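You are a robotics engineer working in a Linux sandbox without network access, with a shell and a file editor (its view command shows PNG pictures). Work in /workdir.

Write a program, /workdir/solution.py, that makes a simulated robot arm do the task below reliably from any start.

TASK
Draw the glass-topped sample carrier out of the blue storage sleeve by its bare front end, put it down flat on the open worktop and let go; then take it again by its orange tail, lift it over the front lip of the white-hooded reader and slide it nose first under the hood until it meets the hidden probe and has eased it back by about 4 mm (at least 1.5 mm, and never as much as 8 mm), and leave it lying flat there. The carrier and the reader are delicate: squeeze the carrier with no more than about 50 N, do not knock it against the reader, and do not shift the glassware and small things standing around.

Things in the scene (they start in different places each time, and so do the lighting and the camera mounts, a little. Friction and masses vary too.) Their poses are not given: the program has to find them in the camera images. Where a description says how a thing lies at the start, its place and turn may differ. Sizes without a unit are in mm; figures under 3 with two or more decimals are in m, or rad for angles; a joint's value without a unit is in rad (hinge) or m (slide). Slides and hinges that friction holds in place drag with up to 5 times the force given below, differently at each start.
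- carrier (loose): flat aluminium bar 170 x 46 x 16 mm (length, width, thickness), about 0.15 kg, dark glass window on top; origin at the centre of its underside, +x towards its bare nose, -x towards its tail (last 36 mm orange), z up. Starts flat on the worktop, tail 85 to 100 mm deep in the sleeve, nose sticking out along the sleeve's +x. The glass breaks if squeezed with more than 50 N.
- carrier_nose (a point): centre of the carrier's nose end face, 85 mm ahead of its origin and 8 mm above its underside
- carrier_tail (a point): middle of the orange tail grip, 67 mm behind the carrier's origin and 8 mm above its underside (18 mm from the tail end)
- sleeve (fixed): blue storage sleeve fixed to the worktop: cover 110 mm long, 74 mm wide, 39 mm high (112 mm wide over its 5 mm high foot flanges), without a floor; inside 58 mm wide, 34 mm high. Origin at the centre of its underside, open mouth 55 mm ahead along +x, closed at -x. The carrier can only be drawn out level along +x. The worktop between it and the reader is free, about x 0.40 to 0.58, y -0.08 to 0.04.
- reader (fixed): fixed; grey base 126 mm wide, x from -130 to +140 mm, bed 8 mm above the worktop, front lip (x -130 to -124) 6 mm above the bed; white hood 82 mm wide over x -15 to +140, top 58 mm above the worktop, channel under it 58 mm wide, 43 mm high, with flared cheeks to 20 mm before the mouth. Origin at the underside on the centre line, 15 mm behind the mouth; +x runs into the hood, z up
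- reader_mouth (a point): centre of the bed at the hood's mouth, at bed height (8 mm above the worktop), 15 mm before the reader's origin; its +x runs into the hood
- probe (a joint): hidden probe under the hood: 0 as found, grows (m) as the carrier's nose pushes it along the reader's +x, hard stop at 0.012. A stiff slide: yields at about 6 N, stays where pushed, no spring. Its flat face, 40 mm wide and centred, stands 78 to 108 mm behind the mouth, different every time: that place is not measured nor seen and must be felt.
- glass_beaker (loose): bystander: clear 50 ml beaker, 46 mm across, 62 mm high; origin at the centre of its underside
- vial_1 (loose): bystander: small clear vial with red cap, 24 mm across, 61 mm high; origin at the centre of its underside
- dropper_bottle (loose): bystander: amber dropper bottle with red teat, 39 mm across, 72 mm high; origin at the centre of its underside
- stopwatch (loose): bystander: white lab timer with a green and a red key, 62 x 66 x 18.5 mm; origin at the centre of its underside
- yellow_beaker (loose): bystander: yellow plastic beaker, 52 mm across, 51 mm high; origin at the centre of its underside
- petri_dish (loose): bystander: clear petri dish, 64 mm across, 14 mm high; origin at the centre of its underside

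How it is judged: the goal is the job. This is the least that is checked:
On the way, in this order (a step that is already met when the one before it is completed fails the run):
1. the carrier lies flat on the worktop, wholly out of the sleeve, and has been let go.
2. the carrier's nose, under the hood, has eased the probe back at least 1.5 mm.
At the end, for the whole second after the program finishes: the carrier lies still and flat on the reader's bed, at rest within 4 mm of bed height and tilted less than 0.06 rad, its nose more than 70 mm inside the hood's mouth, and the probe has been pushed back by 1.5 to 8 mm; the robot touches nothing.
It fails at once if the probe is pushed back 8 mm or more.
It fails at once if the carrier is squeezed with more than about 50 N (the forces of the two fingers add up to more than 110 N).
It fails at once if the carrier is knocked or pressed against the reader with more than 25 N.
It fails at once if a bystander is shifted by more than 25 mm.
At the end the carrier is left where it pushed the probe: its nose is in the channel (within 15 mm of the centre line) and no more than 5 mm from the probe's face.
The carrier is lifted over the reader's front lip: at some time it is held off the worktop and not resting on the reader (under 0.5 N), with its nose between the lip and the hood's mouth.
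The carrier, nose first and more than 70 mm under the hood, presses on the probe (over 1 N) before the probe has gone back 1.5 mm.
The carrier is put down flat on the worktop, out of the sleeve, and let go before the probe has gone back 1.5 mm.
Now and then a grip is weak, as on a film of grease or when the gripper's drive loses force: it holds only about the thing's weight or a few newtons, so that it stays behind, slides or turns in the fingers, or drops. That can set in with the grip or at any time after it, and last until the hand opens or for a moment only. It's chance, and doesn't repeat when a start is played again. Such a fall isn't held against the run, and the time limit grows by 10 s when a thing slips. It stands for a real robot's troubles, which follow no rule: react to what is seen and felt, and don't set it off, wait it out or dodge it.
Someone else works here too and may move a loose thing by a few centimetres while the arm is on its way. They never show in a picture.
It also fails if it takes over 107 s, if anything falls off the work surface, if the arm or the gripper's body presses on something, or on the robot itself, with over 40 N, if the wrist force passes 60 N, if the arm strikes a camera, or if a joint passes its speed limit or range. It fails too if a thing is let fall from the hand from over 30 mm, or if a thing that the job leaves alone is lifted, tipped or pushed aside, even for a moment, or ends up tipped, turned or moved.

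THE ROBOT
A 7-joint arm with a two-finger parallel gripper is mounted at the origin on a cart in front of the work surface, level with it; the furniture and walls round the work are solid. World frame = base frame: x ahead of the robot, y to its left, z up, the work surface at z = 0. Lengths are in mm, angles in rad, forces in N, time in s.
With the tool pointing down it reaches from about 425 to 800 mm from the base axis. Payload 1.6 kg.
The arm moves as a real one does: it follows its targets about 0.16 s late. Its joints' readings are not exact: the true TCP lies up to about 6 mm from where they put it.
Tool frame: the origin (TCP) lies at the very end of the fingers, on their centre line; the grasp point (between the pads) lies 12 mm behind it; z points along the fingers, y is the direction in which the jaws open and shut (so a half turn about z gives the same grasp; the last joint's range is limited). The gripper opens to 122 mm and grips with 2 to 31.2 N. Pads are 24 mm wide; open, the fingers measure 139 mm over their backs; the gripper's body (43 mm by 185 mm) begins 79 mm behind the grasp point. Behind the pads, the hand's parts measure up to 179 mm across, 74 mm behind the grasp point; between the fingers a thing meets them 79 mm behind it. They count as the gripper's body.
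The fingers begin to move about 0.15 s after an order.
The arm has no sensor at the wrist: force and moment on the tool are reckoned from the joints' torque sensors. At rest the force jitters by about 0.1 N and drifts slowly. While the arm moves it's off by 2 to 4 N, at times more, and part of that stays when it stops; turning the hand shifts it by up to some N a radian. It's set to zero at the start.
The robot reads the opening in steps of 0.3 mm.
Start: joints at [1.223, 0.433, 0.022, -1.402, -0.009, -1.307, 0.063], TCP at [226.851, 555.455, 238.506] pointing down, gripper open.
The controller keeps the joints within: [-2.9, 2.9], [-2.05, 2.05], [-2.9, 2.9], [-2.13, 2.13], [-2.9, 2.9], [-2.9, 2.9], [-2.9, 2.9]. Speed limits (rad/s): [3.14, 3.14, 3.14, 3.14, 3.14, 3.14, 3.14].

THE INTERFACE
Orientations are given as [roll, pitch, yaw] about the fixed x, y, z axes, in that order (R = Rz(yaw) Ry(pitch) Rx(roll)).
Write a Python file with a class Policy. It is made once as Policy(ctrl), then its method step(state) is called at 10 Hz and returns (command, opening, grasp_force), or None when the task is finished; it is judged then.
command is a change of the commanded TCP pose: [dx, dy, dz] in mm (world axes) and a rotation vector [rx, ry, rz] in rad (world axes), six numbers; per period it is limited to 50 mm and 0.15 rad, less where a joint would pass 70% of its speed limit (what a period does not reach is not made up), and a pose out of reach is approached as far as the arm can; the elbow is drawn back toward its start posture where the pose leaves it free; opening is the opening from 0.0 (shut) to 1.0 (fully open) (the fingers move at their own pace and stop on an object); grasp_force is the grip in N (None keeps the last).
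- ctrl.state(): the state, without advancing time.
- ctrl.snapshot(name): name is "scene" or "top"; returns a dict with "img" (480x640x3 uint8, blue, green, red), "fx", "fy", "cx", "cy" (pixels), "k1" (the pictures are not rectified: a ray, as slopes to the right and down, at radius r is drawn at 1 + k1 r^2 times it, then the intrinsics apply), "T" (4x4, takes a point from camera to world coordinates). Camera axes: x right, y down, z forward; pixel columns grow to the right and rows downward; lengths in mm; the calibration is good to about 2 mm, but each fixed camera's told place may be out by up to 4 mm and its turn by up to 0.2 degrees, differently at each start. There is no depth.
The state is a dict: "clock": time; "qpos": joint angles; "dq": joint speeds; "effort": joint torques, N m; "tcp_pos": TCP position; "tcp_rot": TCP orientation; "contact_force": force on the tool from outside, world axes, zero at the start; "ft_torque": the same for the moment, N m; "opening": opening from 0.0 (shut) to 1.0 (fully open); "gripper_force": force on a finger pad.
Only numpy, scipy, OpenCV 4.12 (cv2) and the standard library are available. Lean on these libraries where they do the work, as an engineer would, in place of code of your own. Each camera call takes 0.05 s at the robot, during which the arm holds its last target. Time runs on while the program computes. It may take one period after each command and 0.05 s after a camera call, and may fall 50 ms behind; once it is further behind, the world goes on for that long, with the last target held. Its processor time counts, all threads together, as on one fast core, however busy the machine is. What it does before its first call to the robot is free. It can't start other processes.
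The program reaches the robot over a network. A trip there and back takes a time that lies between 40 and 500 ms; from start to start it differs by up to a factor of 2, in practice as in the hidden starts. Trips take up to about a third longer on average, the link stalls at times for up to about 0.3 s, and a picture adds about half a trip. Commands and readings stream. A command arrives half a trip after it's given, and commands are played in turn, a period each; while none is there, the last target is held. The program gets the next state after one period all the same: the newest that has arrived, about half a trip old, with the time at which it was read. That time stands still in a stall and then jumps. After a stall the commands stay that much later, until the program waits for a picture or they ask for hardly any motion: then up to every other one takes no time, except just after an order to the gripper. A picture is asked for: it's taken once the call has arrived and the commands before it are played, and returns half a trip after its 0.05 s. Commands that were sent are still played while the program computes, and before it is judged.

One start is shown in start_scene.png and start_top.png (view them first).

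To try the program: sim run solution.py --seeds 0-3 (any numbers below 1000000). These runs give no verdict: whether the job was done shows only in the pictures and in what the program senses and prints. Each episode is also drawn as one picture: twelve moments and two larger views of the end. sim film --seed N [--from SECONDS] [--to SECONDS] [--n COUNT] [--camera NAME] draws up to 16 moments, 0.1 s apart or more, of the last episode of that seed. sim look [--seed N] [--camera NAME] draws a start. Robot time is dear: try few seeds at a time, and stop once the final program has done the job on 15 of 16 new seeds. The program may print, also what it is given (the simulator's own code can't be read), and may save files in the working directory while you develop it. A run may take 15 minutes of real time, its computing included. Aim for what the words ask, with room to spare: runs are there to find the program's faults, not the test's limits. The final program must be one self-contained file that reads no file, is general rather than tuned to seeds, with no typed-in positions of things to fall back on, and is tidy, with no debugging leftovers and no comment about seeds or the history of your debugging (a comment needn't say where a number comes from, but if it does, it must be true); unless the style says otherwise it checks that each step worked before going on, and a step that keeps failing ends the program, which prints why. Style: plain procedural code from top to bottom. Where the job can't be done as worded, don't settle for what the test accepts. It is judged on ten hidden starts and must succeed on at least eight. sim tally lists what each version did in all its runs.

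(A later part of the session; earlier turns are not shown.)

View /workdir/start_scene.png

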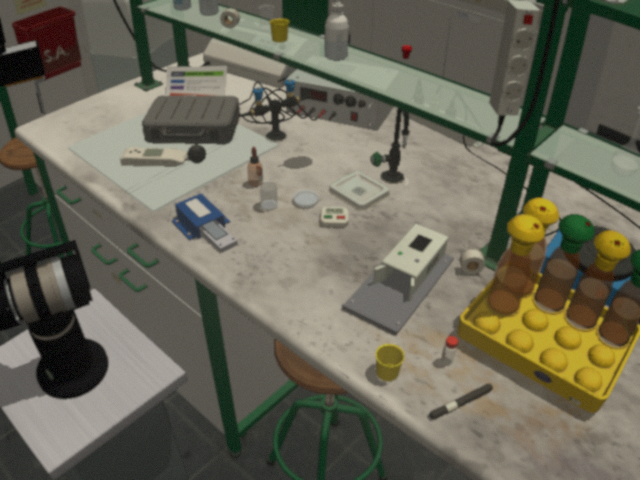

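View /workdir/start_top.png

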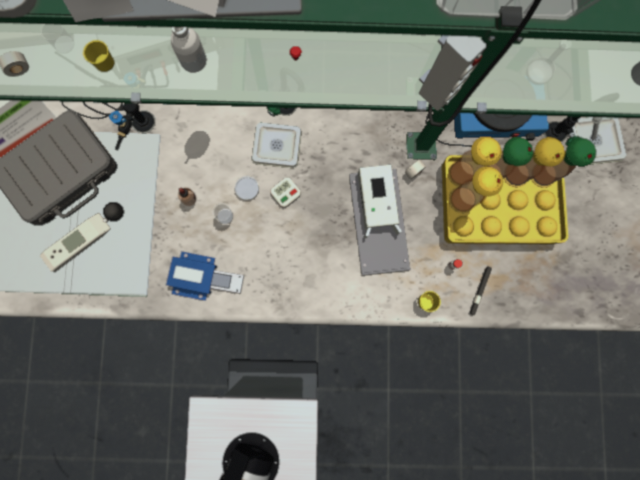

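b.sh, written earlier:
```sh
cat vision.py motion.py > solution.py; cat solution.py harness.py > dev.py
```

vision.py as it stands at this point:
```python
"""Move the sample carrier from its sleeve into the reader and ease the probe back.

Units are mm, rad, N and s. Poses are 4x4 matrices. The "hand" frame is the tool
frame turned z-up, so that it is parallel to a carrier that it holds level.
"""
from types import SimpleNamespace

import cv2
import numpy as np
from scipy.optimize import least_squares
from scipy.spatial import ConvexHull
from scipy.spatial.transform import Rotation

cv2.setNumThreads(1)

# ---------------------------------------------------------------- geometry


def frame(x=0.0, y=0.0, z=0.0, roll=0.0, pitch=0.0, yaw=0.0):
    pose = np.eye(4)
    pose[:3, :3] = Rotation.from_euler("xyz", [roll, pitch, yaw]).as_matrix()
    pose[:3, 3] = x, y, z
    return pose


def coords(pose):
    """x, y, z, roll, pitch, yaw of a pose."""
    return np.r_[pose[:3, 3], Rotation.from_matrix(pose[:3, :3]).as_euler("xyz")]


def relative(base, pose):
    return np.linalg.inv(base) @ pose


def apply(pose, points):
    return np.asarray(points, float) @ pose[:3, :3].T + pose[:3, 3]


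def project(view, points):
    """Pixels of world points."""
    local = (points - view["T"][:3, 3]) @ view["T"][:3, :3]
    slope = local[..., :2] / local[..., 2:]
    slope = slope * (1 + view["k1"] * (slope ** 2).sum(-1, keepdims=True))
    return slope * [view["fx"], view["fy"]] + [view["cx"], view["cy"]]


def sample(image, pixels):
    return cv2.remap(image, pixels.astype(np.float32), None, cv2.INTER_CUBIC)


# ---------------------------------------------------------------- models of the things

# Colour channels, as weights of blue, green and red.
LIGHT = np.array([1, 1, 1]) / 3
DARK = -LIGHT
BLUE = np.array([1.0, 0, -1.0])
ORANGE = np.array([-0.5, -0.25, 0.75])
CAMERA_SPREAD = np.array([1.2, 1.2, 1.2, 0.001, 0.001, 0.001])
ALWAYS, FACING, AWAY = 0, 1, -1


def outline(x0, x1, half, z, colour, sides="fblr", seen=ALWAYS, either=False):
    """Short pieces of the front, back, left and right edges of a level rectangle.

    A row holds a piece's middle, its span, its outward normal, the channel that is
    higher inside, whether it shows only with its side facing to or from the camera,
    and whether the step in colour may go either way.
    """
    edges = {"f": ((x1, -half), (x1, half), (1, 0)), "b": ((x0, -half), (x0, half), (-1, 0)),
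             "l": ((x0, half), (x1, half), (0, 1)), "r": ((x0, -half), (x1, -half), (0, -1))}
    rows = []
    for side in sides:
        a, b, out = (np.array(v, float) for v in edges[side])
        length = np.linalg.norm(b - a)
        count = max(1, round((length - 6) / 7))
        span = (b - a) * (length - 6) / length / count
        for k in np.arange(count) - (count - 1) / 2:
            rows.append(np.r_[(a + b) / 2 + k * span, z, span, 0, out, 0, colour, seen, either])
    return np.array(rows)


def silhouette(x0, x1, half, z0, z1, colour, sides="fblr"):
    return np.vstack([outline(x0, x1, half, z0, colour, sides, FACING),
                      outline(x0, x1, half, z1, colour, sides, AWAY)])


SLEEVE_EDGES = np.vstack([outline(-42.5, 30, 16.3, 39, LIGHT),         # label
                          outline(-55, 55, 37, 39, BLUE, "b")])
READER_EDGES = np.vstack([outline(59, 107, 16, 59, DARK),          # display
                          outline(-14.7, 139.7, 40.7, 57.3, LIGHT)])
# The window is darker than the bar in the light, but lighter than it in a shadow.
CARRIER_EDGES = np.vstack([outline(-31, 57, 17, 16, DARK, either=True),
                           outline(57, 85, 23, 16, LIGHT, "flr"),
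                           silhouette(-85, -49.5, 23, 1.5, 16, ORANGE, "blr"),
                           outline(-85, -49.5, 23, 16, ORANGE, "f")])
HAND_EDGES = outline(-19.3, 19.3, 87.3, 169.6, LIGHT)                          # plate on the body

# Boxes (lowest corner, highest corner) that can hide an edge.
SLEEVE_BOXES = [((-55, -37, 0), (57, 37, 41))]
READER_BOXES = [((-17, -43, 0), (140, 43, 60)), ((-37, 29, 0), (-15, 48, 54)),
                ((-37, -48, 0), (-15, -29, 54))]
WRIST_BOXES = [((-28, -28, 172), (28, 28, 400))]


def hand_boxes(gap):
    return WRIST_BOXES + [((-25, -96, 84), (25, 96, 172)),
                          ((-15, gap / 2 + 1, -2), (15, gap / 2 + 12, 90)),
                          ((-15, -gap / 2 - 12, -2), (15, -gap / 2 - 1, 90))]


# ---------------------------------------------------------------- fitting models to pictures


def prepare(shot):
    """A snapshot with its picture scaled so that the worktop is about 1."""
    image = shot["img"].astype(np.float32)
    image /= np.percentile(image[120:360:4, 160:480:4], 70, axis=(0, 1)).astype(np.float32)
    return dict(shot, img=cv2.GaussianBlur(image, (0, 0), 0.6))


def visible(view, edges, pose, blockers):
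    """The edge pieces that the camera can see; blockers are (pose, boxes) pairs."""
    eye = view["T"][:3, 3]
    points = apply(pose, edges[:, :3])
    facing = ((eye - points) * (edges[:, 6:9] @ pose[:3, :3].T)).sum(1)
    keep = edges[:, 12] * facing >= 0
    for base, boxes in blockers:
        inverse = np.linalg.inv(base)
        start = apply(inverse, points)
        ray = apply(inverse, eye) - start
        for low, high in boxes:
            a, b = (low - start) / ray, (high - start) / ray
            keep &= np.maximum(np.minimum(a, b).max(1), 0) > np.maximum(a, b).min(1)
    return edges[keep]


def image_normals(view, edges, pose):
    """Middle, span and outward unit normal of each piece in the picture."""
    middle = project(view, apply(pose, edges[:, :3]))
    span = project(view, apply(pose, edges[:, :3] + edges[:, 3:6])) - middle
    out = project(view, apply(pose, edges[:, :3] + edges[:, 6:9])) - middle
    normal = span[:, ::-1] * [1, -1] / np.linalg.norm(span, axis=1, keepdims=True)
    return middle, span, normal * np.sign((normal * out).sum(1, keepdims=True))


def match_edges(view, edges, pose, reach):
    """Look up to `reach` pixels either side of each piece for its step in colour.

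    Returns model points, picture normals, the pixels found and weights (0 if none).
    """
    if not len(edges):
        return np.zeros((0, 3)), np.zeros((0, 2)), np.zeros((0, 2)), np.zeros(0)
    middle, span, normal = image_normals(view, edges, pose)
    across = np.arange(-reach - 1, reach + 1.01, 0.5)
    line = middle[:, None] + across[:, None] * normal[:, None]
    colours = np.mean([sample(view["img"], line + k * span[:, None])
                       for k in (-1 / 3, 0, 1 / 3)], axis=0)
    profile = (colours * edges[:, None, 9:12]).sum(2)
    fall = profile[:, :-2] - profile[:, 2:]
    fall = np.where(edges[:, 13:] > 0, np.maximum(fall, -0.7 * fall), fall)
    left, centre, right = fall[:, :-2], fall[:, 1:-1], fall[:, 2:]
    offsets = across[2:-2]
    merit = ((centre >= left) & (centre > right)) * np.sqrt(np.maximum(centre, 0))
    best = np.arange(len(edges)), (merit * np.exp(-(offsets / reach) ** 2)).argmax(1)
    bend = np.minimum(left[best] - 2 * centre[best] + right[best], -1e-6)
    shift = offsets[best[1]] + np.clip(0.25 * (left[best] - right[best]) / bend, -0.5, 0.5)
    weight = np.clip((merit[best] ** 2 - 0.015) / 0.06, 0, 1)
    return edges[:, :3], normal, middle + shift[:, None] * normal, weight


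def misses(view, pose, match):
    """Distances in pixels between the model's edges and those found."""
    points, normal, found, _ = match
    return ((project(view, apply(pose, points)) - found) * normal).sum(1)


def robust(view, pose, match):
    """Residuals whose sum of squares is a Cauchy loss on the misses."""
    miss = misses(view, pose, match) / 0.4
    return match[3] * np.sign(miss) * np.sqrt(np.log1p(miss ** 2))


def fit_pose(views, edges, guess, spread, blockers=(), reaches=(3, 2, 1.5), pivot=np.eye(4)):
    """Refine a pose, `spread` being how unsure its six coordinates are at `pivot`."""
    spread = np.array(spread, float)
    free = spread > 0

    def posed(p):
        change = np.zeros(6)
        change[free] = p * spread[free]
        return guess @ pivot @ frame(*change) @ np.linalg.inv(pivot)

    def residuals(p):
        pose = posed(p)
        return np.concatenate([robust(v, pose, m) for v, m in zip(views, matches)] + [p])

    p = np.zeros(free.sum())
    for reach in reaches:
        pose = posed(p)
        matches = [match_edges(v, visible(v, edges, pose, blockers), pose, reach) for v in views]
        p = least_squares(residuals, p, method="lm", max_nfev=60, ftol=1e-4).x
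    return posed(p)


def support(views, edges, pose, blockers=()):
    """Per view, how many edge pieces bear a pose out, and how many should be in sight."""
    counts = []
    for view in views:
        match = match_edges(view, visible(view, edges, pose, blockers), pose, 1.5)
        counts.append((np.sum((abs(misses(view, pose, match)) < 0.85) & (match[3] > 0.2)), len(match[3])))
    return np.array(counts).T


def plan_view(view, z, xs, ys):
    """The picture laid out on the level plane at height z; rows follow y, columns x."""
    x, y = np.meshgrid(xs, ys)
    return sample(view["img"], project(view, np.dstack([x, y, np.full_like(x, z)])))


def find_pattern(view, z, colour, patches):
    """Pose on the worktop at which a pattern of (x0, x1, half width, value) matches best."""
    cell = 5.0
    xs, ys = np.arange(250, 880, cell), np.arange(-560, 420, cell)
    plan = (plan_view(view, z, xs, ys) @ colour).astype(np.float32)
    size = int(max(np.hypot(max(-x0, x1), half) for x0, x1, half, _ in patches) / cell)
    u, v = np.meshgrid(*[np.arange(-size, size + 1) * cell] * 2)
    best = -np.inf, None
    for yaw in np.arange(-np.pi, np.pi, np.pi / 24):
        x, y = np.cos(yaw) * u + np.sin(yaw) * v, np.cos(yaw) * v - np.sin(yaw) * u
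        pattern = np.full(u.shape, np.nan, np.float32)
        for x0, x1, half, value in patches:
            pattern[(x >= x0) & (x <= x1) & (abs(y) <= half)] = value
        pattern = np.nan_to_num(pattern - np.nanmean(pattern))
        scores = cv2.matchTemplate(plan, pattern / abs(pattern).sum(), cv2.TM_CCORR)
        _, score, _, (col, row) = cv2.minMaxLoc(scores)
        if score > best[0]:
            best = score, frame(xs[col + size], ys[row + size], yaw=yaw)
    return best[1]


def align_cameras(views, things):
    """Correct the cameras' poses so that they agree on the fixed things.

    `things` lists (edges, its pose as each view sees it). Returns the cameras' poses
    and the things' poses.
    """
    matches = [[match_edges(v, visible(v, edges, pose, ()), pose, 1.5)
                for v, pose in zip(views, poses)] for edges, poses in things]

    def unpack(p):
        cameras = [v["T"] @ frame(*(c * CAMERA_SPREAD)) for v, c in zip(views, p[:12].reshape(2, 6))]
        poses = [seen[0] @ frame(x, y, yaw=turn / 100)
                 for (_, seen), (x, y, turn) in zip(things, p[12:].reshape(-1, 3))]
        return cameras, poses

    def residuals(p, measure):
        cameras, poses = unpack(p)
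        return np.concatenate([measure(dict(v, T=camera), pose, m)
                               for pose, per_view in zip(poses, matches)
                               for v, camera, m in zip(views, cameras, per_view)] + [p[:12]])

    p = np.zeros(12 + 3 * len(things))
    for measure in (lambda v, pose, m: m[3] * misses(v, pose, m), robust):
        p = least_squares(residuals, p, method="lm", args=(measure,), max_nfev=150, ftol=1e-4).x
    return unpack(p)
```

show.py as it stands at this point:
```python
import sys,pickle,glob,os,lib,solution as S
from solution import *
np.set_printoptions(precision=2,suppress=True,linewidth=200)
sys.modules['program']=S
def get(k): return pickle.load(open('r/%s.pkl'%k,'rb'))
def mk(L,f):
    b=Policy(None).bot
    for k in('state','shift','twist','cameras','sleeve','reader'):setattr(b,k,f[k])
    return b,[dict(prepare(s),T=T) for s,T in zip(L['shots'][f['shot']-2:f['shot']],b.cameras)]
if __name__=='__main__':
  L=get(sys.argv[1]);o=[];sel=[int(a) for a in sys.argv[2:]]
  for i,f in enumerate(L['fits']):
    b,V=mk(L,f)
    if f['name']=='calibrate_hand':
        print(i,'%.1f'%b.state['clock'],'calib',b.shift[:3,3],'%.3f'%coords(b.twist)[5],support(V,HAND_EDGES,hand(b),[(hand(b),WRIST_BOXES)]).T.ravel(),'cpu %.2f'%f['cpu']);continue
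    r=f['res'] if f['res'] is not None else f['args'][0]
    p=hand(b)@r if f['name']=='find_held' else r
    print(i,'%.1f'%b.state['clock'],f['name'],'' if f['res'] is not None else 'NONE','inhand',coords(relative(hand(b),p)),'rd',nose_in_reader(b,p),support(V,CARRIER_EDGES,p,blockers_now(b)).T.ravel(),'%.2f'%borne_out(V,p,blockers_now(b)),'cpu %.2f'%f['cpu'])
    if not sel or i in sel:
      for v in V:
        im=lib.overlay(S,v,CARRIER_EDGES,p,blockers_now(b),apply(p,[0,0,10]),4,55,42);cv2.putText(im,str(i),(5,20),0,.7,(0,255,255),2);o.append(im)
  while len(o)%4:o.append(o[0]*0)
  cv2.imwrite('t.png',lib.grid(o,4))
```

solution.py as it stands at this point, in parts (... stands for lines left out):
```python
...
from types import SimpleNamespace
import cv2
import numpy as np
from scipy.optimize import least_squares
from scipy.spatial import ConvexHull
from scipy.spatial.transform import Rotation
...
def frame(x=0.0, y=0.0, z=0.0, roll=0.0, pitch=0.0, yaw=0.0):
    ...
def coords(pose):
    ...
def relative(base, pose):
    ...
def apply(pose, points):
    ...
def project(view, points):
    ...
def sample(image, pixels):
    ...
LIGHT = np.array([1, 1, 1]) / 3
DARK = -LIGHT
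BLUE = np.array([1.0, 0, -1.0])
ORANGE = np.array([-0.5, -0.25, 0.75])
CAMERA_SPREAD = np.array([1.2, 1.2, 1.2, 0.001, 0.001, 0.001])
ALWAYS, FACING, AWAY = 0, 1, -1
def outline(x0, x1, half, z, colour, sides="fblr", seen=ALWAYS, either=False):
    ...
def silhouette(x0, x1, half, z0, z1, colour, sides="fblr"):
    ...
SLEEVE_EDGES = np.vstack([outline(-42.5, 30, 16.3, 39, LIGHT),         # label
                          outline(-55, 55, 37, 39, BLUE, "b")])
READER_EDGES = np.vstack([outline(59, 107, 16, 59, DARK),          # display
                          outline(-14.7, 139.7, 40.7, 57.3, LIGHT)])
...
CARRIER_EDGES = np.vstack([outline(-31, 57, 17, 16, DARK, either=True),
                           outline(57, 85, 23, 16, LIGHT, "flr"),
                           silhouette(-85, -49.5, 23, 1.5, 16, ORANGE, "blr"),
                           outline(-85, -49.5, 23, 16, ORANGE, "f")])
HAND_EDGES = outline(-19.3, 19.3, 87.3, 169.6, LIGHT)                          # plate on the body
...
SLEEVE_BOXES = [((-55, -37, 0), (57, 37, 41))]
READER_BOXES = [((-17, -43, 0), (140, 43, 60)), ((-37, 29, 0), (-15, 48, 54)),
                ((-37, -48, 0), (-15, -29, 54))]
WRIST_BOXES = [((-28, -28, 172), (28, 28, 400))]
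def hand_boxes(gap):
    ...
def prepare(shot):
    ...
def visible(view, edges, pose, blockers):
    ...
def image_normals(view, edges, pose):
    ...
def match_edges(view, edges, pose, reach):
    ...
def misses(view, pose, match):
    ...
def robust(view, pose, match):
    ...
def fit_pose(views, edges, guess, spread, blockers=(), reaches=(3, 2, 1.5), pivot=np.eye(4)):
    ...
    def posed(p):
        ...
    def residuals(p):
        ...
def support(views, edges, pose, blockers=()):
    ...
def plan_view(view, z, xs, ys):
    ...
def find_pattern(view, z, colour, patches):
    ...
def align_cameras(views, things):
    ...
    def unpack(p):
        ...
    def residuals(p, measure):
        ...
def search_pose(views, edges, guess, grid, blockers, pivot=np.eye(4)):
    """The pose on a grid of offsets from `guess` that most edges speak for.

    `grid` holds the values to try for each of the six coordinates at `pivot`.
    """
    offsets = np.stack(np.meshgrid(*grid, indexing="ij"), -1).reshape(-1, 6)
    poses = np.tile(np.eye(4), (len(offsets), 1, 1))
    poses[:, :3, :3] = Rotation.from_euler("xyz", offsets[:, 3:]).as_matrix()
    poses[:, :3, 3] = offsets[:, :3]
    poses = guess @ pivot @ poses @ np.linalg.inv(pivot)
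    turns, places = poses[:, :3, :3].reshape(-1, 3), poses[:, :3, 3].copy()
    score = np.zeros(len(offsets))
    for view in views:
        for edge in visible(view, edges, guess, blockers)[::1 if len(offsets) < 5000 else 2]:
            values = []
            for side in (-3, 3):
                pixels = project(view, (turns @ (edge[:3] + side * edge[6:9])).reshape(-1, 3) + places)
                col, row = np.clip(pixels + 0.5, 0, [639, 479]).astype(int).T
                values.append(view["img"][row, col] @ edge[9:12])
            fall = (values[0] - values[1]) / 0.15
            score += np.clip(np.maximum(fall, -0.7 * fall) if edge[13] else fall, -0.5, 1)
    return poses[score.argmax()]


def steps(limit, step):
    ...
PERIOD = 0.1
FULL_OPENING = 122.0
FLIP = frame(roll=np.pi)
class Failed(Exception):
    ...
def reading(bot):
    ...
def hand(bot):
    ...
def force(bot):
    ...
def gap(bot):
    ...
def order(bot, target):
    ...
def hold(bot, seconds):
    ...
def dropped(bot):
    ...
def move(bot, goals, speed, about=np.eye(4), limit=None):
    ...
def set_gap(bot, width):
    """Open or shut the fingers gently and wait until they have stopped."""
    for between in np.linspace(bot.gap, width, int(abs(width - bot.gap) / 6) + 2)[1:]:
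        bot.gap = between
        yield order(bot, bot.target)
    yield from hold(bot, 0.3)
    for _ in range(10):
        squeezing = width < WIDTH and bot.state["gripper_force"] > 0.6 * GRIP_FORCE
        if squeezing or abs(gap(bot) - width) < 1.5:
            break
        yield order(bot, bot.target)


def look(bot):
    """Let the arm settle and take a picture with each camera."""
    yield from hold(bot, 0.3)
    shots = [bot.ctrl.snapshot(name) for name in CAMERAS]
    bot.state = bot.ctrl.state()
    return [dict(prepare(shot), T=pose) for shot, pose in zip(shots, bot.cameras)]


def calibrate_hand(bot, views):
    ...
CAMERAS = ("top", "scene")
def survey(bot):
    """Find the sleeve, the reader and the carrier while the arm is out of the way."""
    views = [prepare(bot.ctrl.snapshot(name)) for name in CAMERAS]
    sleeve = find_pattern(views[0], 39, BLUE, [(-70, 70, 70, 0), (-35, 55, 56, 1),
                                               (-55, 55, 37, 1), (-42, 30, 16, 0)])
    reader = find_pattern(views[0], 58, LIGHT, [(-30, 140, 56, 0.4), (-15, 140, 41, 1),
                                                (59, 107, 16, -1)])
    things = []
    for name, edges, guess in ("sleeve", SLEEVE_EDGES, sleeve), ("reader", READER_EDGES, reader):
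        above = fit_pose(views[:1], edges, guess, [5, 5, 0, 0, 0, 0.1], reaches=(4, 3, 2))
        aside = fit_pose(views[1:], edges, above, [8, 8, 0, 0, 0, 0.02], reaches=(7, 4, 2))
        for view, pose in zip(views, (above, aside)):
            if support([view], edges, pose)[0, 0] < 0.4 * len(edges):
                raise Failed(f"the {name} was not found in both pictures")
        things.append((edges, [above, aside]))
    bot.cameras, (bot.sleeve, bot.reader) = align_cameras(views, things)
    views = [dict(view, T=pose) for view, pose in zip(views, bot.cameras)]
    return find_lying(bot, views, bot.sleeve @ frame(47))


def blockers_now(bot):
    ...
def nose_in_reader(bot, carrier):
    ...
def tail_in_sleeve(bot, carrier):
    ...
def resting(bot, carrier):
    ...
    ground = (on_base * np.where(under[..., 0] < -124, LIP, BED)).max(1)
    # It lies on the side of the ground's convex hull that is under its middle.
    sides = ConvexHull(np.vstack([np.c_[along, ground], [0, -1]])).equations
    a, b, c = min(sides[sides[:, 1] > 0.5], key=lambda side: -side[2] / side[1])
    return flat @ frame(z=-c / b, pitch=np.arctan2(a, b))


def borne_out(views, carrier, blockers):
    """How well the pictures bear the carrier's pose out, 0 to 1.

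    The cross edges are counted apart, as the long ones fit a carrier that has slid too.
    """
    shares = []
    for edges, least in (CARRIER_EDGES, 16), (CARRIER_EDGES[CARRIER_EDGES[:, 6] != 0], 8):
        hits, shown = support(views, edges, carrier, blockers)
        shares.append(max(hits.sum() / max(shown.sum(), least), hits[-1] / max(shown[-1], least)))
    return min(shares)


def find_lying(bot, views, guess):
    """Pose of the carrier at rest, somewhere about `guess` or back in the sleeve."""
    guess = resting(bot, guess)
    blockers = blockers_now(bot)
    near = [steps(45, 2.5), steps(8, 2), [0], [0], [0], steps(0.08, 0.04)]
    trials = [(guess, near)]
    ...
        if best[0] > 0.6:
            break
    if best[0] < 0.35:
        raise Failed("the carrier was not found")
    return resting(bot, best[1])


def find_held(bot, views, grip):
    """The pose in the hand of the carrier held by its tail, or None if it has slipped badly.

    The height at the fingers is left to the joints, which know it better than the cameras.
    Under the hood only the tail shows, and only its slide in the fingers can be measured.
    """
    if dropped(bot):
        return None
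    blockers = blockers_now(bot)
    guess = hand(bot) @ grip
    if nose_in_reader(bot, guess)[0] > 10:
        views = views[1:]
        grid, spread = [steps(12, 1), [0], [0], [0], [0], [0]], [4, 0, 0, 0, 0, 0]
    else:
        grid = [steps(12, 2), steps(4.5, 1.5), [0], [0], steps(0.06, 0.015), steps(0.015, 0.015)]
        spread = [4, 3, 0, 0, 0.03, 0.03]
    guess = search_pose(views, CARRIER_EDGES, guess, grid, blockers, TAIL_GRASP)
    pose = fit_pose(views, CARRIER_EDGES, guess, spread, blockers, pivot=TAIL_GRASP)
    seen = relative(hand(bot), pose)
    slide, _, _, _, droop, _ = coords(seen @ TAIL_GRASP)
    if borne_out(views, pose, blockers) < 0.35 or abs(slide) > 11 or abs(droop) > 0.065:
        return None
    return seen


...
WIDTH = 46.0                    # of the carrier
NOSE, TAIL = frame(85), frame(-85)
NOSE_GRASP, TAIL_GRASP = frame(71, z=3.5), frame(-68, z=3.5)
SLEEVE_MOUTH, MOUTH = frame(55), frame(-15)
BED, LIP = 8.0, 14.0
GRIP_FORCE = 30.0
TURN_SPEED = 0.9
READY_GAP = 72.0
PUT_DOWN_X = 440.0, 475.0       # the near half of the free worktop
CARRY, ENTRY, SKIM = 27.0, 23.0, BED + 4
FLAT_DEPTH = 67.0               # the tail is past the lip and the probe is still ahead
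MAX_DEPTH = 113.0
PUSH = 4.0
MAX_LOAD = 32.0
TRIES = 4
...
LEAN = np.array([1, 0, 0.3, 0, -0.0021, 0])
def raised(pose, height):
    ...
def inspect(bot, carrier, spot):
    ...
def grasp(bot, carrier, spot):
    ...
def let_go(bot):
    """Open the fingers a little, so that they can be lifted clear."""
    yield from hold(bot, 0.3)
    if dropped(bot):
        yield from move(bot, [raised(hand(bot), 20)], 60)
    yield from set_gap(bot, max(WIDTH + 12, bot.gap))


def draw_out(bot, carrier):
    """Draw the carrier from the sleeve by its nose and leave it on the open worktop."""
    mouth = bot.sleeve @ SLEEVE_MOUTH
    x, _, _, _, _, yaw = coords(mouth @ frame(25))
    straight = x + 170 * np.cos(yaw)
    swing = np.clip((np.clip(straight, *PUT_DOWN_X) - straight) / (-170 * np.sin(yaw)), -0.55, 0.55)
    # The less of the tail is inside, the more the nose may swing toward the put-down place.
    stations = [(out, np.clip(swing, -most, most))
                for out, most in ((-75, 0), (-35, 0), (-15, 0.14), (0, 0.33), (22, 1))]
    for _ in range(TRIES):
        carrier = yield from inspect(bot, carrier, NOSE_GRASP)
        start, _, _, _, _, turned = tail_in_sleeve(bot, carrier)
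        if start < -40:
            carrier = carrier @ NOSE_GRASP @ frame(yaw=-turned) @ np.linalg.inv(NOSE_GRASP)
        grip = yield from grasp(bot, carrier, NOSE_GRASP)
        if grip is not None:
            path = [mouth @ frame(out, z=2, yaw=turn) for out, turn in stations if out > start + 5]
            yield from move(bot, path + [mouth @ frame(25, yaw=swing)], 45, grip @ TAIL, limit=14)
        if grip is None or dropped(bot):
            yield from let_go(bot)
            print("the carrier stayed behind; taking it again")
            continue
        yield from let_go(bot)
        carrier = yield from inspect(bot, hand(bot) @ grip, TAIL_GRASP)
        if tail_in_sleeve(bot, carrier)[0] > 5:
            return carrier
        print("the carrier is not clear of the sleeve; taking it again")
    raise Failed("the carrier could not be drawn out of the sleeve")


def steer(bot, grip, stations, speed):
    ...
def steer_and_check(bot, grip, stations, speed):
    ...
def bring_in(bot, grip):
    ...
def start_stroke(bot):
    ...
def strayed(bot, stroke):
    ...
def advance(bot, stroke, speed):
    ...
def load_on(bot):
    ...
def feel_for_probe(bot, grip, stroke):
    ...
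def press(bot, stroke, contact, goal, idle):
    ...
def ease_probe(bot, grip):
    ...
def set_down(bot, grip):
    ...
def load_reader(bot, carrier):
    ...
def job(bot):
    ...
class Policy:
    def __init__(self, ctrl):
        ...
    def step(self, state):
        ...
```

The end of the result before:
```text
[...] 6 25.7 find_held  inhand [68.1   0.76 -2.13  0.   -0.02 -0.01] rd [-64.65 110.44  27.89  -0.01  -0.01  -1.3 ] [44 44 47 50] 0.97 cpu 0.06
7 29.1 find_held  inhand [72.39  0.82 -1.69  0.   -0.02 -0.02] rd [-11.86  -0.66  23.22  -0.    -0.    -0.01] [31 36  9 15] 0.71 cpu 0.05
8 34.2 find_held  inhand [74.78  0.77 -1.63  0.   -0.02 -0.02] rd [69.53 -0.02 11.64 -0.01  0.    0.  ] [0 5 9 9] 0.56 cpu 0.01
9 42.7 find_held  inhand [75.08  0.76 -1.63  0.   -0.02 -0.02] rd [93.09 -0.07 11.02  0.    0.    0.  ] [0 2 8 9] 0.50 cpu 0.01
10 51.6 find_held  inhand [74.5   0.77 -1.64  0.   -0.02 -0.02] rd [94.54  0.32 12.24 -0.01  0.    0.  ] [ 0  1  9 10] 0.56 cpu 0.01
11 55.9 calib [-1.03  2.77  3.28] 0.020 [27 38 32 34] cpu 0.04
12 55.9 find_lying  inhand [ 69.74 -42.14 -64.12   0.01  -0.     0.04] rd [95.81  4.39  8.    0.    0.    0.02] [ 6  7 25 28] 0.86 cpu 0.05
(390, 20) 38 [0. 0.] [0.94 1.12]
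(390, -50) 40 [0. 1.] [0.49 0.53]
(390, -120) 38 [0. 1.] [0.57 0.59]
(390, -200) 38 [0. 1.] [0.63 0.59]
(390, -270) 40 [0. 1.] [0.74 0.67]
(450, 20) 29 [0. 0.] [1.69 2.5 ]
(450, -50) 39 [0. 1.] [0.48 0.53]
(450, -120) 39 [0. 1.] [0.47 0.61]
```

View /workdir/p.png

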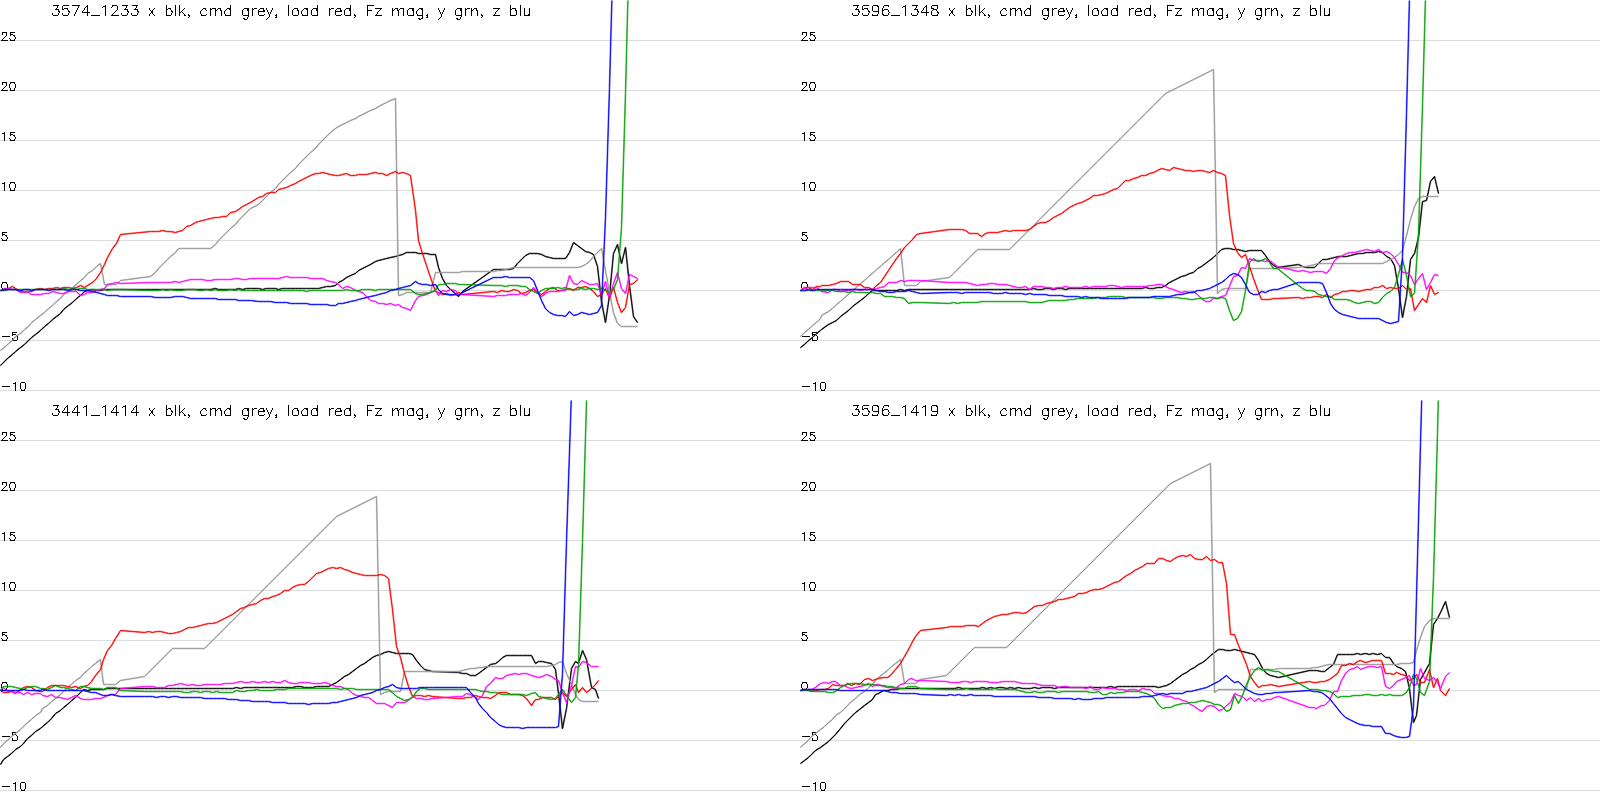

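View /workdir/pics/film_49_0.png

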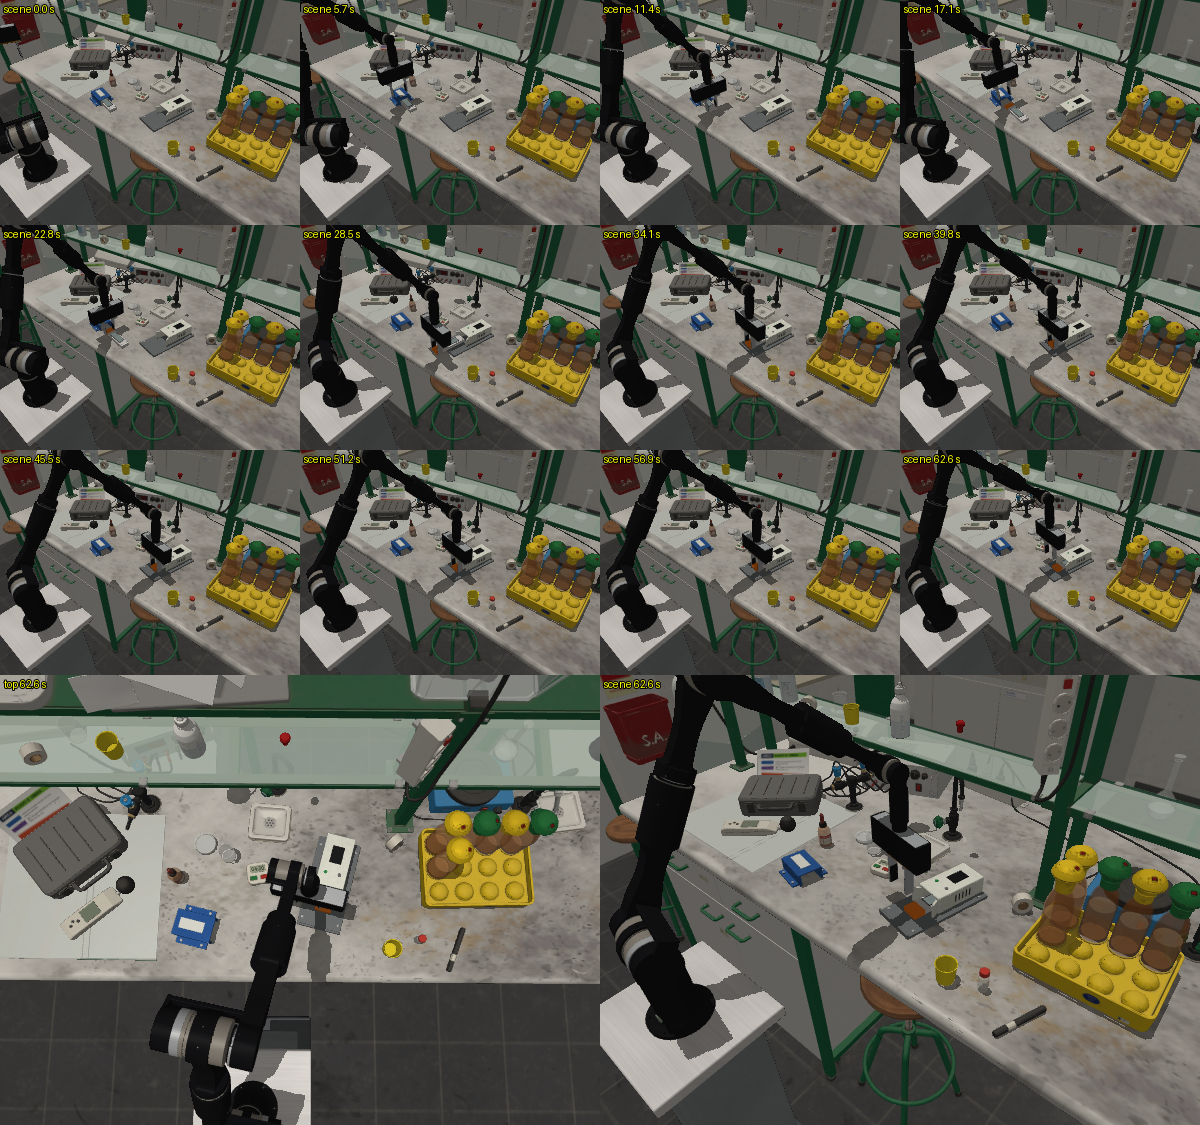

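```bash
cd /workdir; python3 show.py 3441_1414 0 2 4 5 6 7 >/dev/null
```

View /workdir/t.png

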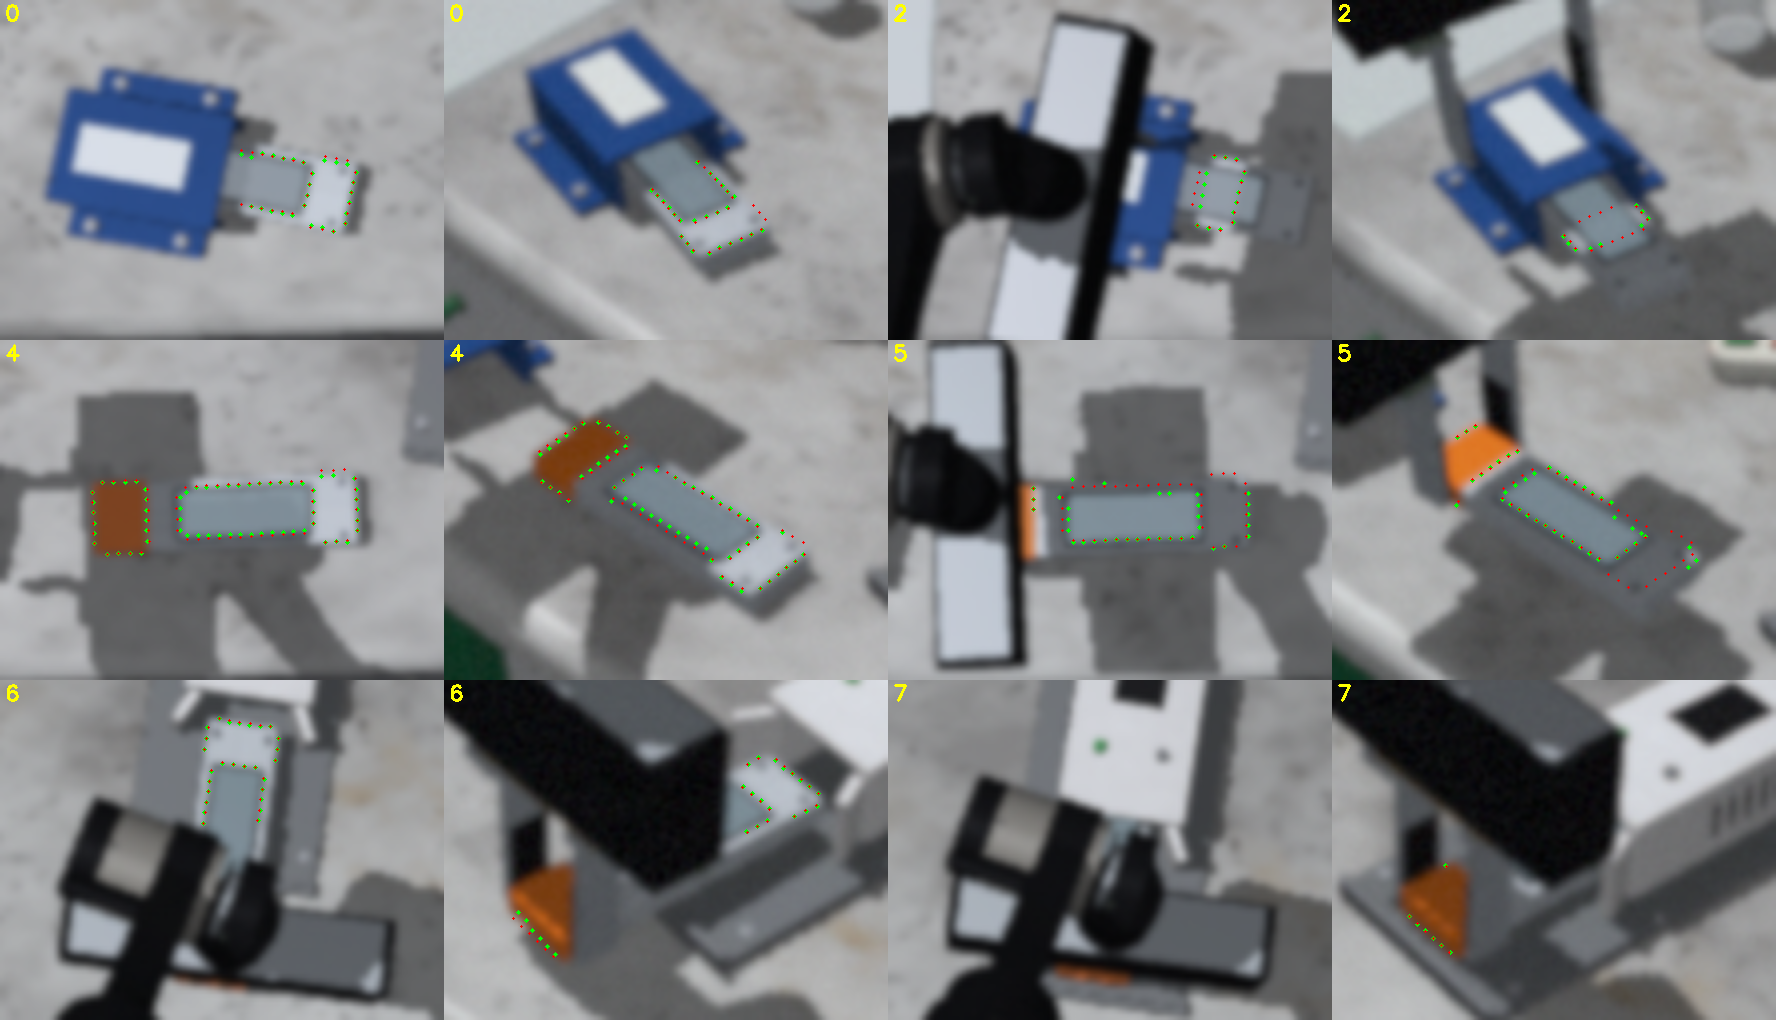

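```bash
cd /workdir; python3 - <<'E'
s=open('vision.py').read()
s=s.replace('seen=ALWAYS, either=False','seen=ALWAYS, inset=0').replace('seen, either])','seen, inset])')
s=s.replace("    and whether the step in colour may go either way.","    and how far further in the opposite step in colour may show instead (0: it may not).")
s=s.replace('''# The window is darker than the bar in the light, but lighter than it in a shadow.''','''# In the light the window's dark frame stands out from the bar; in a shadow the pane does.''').replace('either=True','inset=2.2')
a=s.index("    line = middle[:, None]");b=s.index("    left, centre, right")
s=s[:a]+'''    inner = project(view, apply(pose, edges[:, :3] - edges[:, 13:] * edges[:, 6:9]))
    falls = []
    for centre in middle, inner:
        line = centre[:, None] + across[:, None] * normal[:, None]
        colours = np.mean([sample(view["img"], line + k * span[:, None])
                           for k in (-1 / 3, 0, 1 / 3)], axis=0)
        profile = (colours * edges[:, None, 9:12]).sum(2)
        falls.append(profile[:, :-2] - profile[:, 2:])
    fall = np.where(edges[:, 13:] > 0, np.maximum(falls[0], -0.7 * falls[1]), falls[0])
'''+s[b:]
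a=s.index("def support(");b=s.index("def plan_view")
s=s[:a]+'''def support(views, edges, pose, blockers=()):
    """Per view, how many edge pieces bear a pose out, and how many ought to.

    Bare metal does not stand out in a shadow, so its edges are not missed there.
    """
    counts = []
    for view in views:
        shown = visible(view, edges, pose, blockers)
        match = match_edges(view, shown, pose, 1.5)
        hit = (abs(misses(view, pose, match)) < 0.85) & (match[3] > 0.2)
        shaded = nearest(view, apply(pose, shown[:, :3] - 4 * shown[:, 6:9])) @ LIGHT < 0.65
        counts.append((hit.sum(), np.sum(hit | ~(shaded & (shown[:, 9] > 0)))))
    return np.array(counts).T


'''+s[b:]
s=s.replace('''# ---------------------------------------------------------------- models''','''def nearest(view, points):
    """Colours of the pixels in which world points fall."""
    col, row = np.clip(project(view, points) + 0.5, 0, [639, 479]).astype(int).T
    return view["img"][row, col]


# ---------------------------------------------------------------- models''')
open('vision.py','w').write(s)

s=open('motion.py').read()
a=s.index("            values = []");b=s.index("    return poses[score")
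s=s[:a]+'''            inside, outside = (
                nearest(view, (turns @ (edge[:3] + side * edge[6:9])).reshape(-1, 3) + places) @ edge[9:12]
                for side in (-3 - edge[13], 3))
            fall = (inside - outside) / 0.15
            score += np.clip(np.maximum(fall, -0.8 * fall) if edge[13] else fall, -0.5, 1)
'''+s[b:]
s=s.replace('''    yield from hold(bot, 0.3)
    shots =''','''    yield from hold(bot, 0.3)
    for _ in range(6):
        before = reading(bot)[:3, 3]
        yield order(bot, bot.target)
        if np.linalg.norm(reading(bot)[:3, 3] - before) < 0.7:
            break
    shots =''')
a=s.index("def borne_out");b=s.index("def find_held")
s=s[:a]+'''def borne_out(views, carrier, blockers, least):
    """How well the pictures bear the carrier's pose out, 0 to 1, given that at `least`
    so many edge pieces should show.

    The cross edges are counted apart, as the long ones also fit a carrier that has slid.
    """
    shares = []
    for edges, few in (CARRIER_EDGES, least), (CARRIER_EDGES[CARRIER_EDGES[:, 6] != 0], 6):
        hits, shown = support(views, edges, carrier, blockers)
        shares.append(max(hits.sum() / max(shown.sum(), few), hits[-1] / max(shown[-1], few)))
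    return shares[0] * shares[1]


def find_lying(bot, views, guess):
    """Pose of the carrier at rest, somewhere about `guess` or back in the sleeve."""
    guess = resting(bot, guess)
    blockers = blockers_now(bot)
    near = [steps(10, 2), steps(6, 2), [0], [0], [0], steps(0.06, 0.03)]
    wide = [steps(60, 4), steps(54, 3), [0], [0], [0], steps(0.56, 0.07)]
    trials = [(guess @ frame(x), near) for x in (0, 20, -20, 40, -40)]
    if tail_in_sleeve(bot, guess)[0] < 40:
        trials += [(bot.sleeve @ frame(x), near) for x in range(35, 140, 20)]
    level = frame(*guess[:2, 3], yaw=coords(guess)[5])
    trials += [(level, wide)]
    if abs(nose_in_reader(bot, guess)[1]) < 150:
        trials += [(level @ frame(z=z, pitch=pitch), wide) for z, pitch in ((12, 0.04), (11, -0.13))]
    best = 0, None
    for start, grid in trials:
        pose = search_pose(views, CARRIER_EDGES, resting(bot, start) if grid is near else start, grid, blockers)
        for reaches in (3,), (2, 1.5):
            pose = fit_pose(views, CARRIER_EDGES, resting(bot, pose), [4, 4, 0, 0, 0, 0.05], blockers, reaches)
        best = max(best, (borne_out(views, pose, blockers, 24), pose), key=lambda found: found[0])
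        if best[0] > 0.6:
            break
    if best[0] < 0.25:
        raise Failed("the carrier was not found")
    return resting(bot, best[1])


'''+s[b:]
s=s.replace("borne_out(views, pose, blockers) < 0.35","borne_out(views, pose, blockers, 6) < 0.22")
s=s.replace('''    yield from set_gap(bot, max(WIDTH + 12, bot.gap))
''','''    yield from set_gap(bot, max(WIDTH + 16, bot.gap))
    yield from move(bot, [raised(hand(bot), 14)], 35)
''').replace('''    """Open the fingers a little, so that they can be lifted clear."""''','''    """Open the fingers a little and lift them off the carrier."""''')
s=s.replace('''        yield from let_go(bot)
        carrier = yield from inspect(bot, hand(bot) @ grip, TAIL_GRASP)''','''        yield from let_go(bot)
        carrier = yield from inspect(bot, hand(bot) @ grip, TAIL_GRASP)''')
open('motion.py','w').write(s)
s=open('show.py').read()
s=s.replace("borne_out(V,p,blockers_now(b))","borne_out(V,p,blockers_now(b),6 if f['name']=='find_held' else 24)")
open('show.py','w').write(s)
E
sh b.sh; cat > re.py <<'E'
E
rm re.py; cat > replay.py <<'E'
from show import *
import time
rng=np.random.default_rng(0)
for k in sys.argv[1:]:
  L=get(k)
  for i,f in enumerate(L['fits']):
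    b,V=mk(L,f)
    if f['name']=='find_lying':
        try:p=find_lying(b,V,*f['args'])
        except Failed: print(k,i,'FAILED');continue
        out=[]
        for _ in range(3):
            sl=tail_in_sleeve(b,p)[0]<0 or nose_in_reader(b,p)[0]>0
            g=p@frame(rng.uniform(-40,40),0 if sl else rng.uniform(-40,40),yaw=0 if sl else rng.uniform(-.3,.3));t=time.process_time()
            try:q=find_lying(b,V,g);out.append('%.1f(%.1fs)'%(np.abs(apply(q,[[85,0,0],[-85,0,0]])-apply(p,[[85,0,0],[-85,0,0]])).max(),time.process_time()-t))
            except Failed:out.append('FAILED')
        print(k,i,'lying %.2f'%borne_out(V,p,blockers_now(b),24),coords(relative(f['res'] if f['res'] is not None else p,p))[[0,1,5]],out)
    if f['name']=='find_held':
        r=find_held(b,V,*f['args'])
        print(k,i,'held',None if r is None else (coords(r),'%.2f'%borne_out(V,hand(b)@r,blockers_now(b),6)))
E
python3 replay.py 3574_1233 3596_1348 3441_1414 3596_1419
```

```text
3574_1233 0 lying 0.95 [-0.01 -0.    0.  ] ['0.0(0.0s)', '0.0(0.1s)', '0.0(0.1s)']
3574_1233 2 lying 0.68 [-0.19  3.78 -0.04] ['0.1(0.1s)', '0.1(0.2s)', '0.1(0.1s)']
3574_1233 4 lying 0.94 [-0.11  0.    0.  ] ['0.0(0.8s)', '0.0(0.6s)', '0.0(0.6s)']
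3574_1233 5 held (array([68.42,  0.15, -4.3 , -0.  , -0.  , -0.01]), '0.95')
3574_1233 6 held (array([71.7 ,  3.99, -5.48,  0.  ,  0.02,  0.  ]), '1.00')
3574_1233 7 held (array([70.85,  1.17, -3.99, -0.  , -0.01, -0.01]), '1.00')
3574_1233 8 held (array([71.58,  1.16, -3.98, -0.  , -0.01, -0.01]), '1.00')
3574_1233 9 held (array([71.87,  1.16, -3.98, -0.  , -0.01, -0.01]), '1.00')
3574_1233 10 held (array([71.63,  1.16, -3.98, -0.  , -0.01, -0.01]), '1.00')
3574_1233 12 lying 1.00 [ 0.13 -0.21 -0.  ] ['0.3(0.1s)', '0.6(0.1s)', '0.5(0.0s)']
3596_1348 0 lying 0.89 [ 0.01 -0.05  0.  ] ['0.0(0.1s)', '0.0(0.0s)', '0.0(0.1s)']
3596_1348 2 lying 0.88 [ 0.    0.02 -0.  ] ['0.0(0.1s)', '0.0(0.0s)', '0.0(0.0s)']
3596_1348 4 lying 0.84 [-0.  0.  0.] ['0.0(0.9s)', '0.0(0.2s)', '0.0(0.6s)']
3596_1348 5 held (array([67.89,  1.06, -4.1 , -0.  , -0.  , -0.01]), '0.88')
3596_1348 6 held (array([67.83,  1.71, -3.44,  0.  , -0.01, -0.02]), '0.88')
3596_1348 7 held (array([74.43,  2.74, -7.07,  0.  ,  0.04, -0.01]), '1.00')
3596_1348 8 held (array([75.09,  3.6 , -2.9 , -0.  , -0.02, -0.  ]), '1.00')
3596_1348 9 held (array([75.21,  3.6 , -2.9 , -0.  , -0.02, -0.  ]), '1.00')
3596_1348 10 held (array([75.27,  3.6 , -2.9 , -0.  , -0.02, -0.  ]), '1.00')
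3596_1348 12 lying 1.00 [ 0.08 -0.09 -0.01] ['1.2(0.0s)', '1.3(0.0s)', '1.3(0.0s)']
3441_1414 0 lying 0.91 [-0.02  0.21 -0.  ] ['0.0(0.0s)', '0.0(0.1s)', '0.1(0.1s)']
3441_1414 2 lying 0.86 [43.26 -1.15  0.04] ['2.9(0.0s)', '0.7(0.0s)', '2.3(0.0s)']
3441_1414 4 lying 0.93 [-0.08 -0.18 -0.  ] ['0.0(0.1s)', '0.0(0.6s)', '0.0(0.9s)']
3441_1414 5 held (array([67.46, -0.15, -2.15,  0.  , -0.02, -0.02]), '0.93')
3441_1414 6 held (array([70.74,  0.36, -2.38, -0.  , -0.01, -0.01]), '0.73')
3441_1414 7 held (array([72.79,  0.74, -2.35,  0.  , -0.01, -0.02]), '1.00')
3441_1414 8 held (array([72.9 ,  0.74, -2.35,  0.  , -0.01, -0.02]), '1.00')
3441_1414 9 held (array([72.76,  0.74, -2.35,  0.  , -0.01, -0.02]), '1.00')
3441_1414 11 lying 0.97 [ 0.01 -0.08 -0.  ] ['0.3(0.1s)', '0.1(0.1s)', '0.2(0.1s)']
3596_1419 0 lying 0.88 [ 0.01  0.   -0.  ] ['0.1(0.0s)', '0.1(0.1s)', '0.1(0.0s)']
3596_1419 2 lying 0.88 [ 0.01 -0.02  0.  ] ['0.2(0.1s)', '0.0(0.1s)', '0.1(0.1s)']
3596_1419 4 lying 0.93 [-0.01 -0.01  0.  ] ['0.0(0.8s)', '0.0(0.8s)', '0.0(0.8s)']
3596_1419 5 held (array([68.27,  0.22, -3.12,  0.  , -0.  , -0.01]), '0.97')
3596_1419 6 held (array([68.1 ,  0.76, -2.13,  0.  , -0.02, -0.01]), '0.94')
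3596_1419 7 held (array([72.39,  0.82, -1.69,  0.  , -0.02, -0.02]), '0.56')
3596_1419 8 held (array([74.78,  0.77, -1.63,  0.  , -0.02, -0.02]), '1.00')
3596_1419 9 held (array([75.08,  0.76, -1.63,  0.  , -0.02, -0.02]), '0.89')
3596_1419 10 held (array([74.5 ,  0.77, -1.64,  0.  , -0.02, -0.02]), '0.90')
3596_1419 12 lying 0.77 [ 0. -0. -0.] ['0.1(0.1s)', '0.2(0.0s)', '0.1(0.1s)']
```

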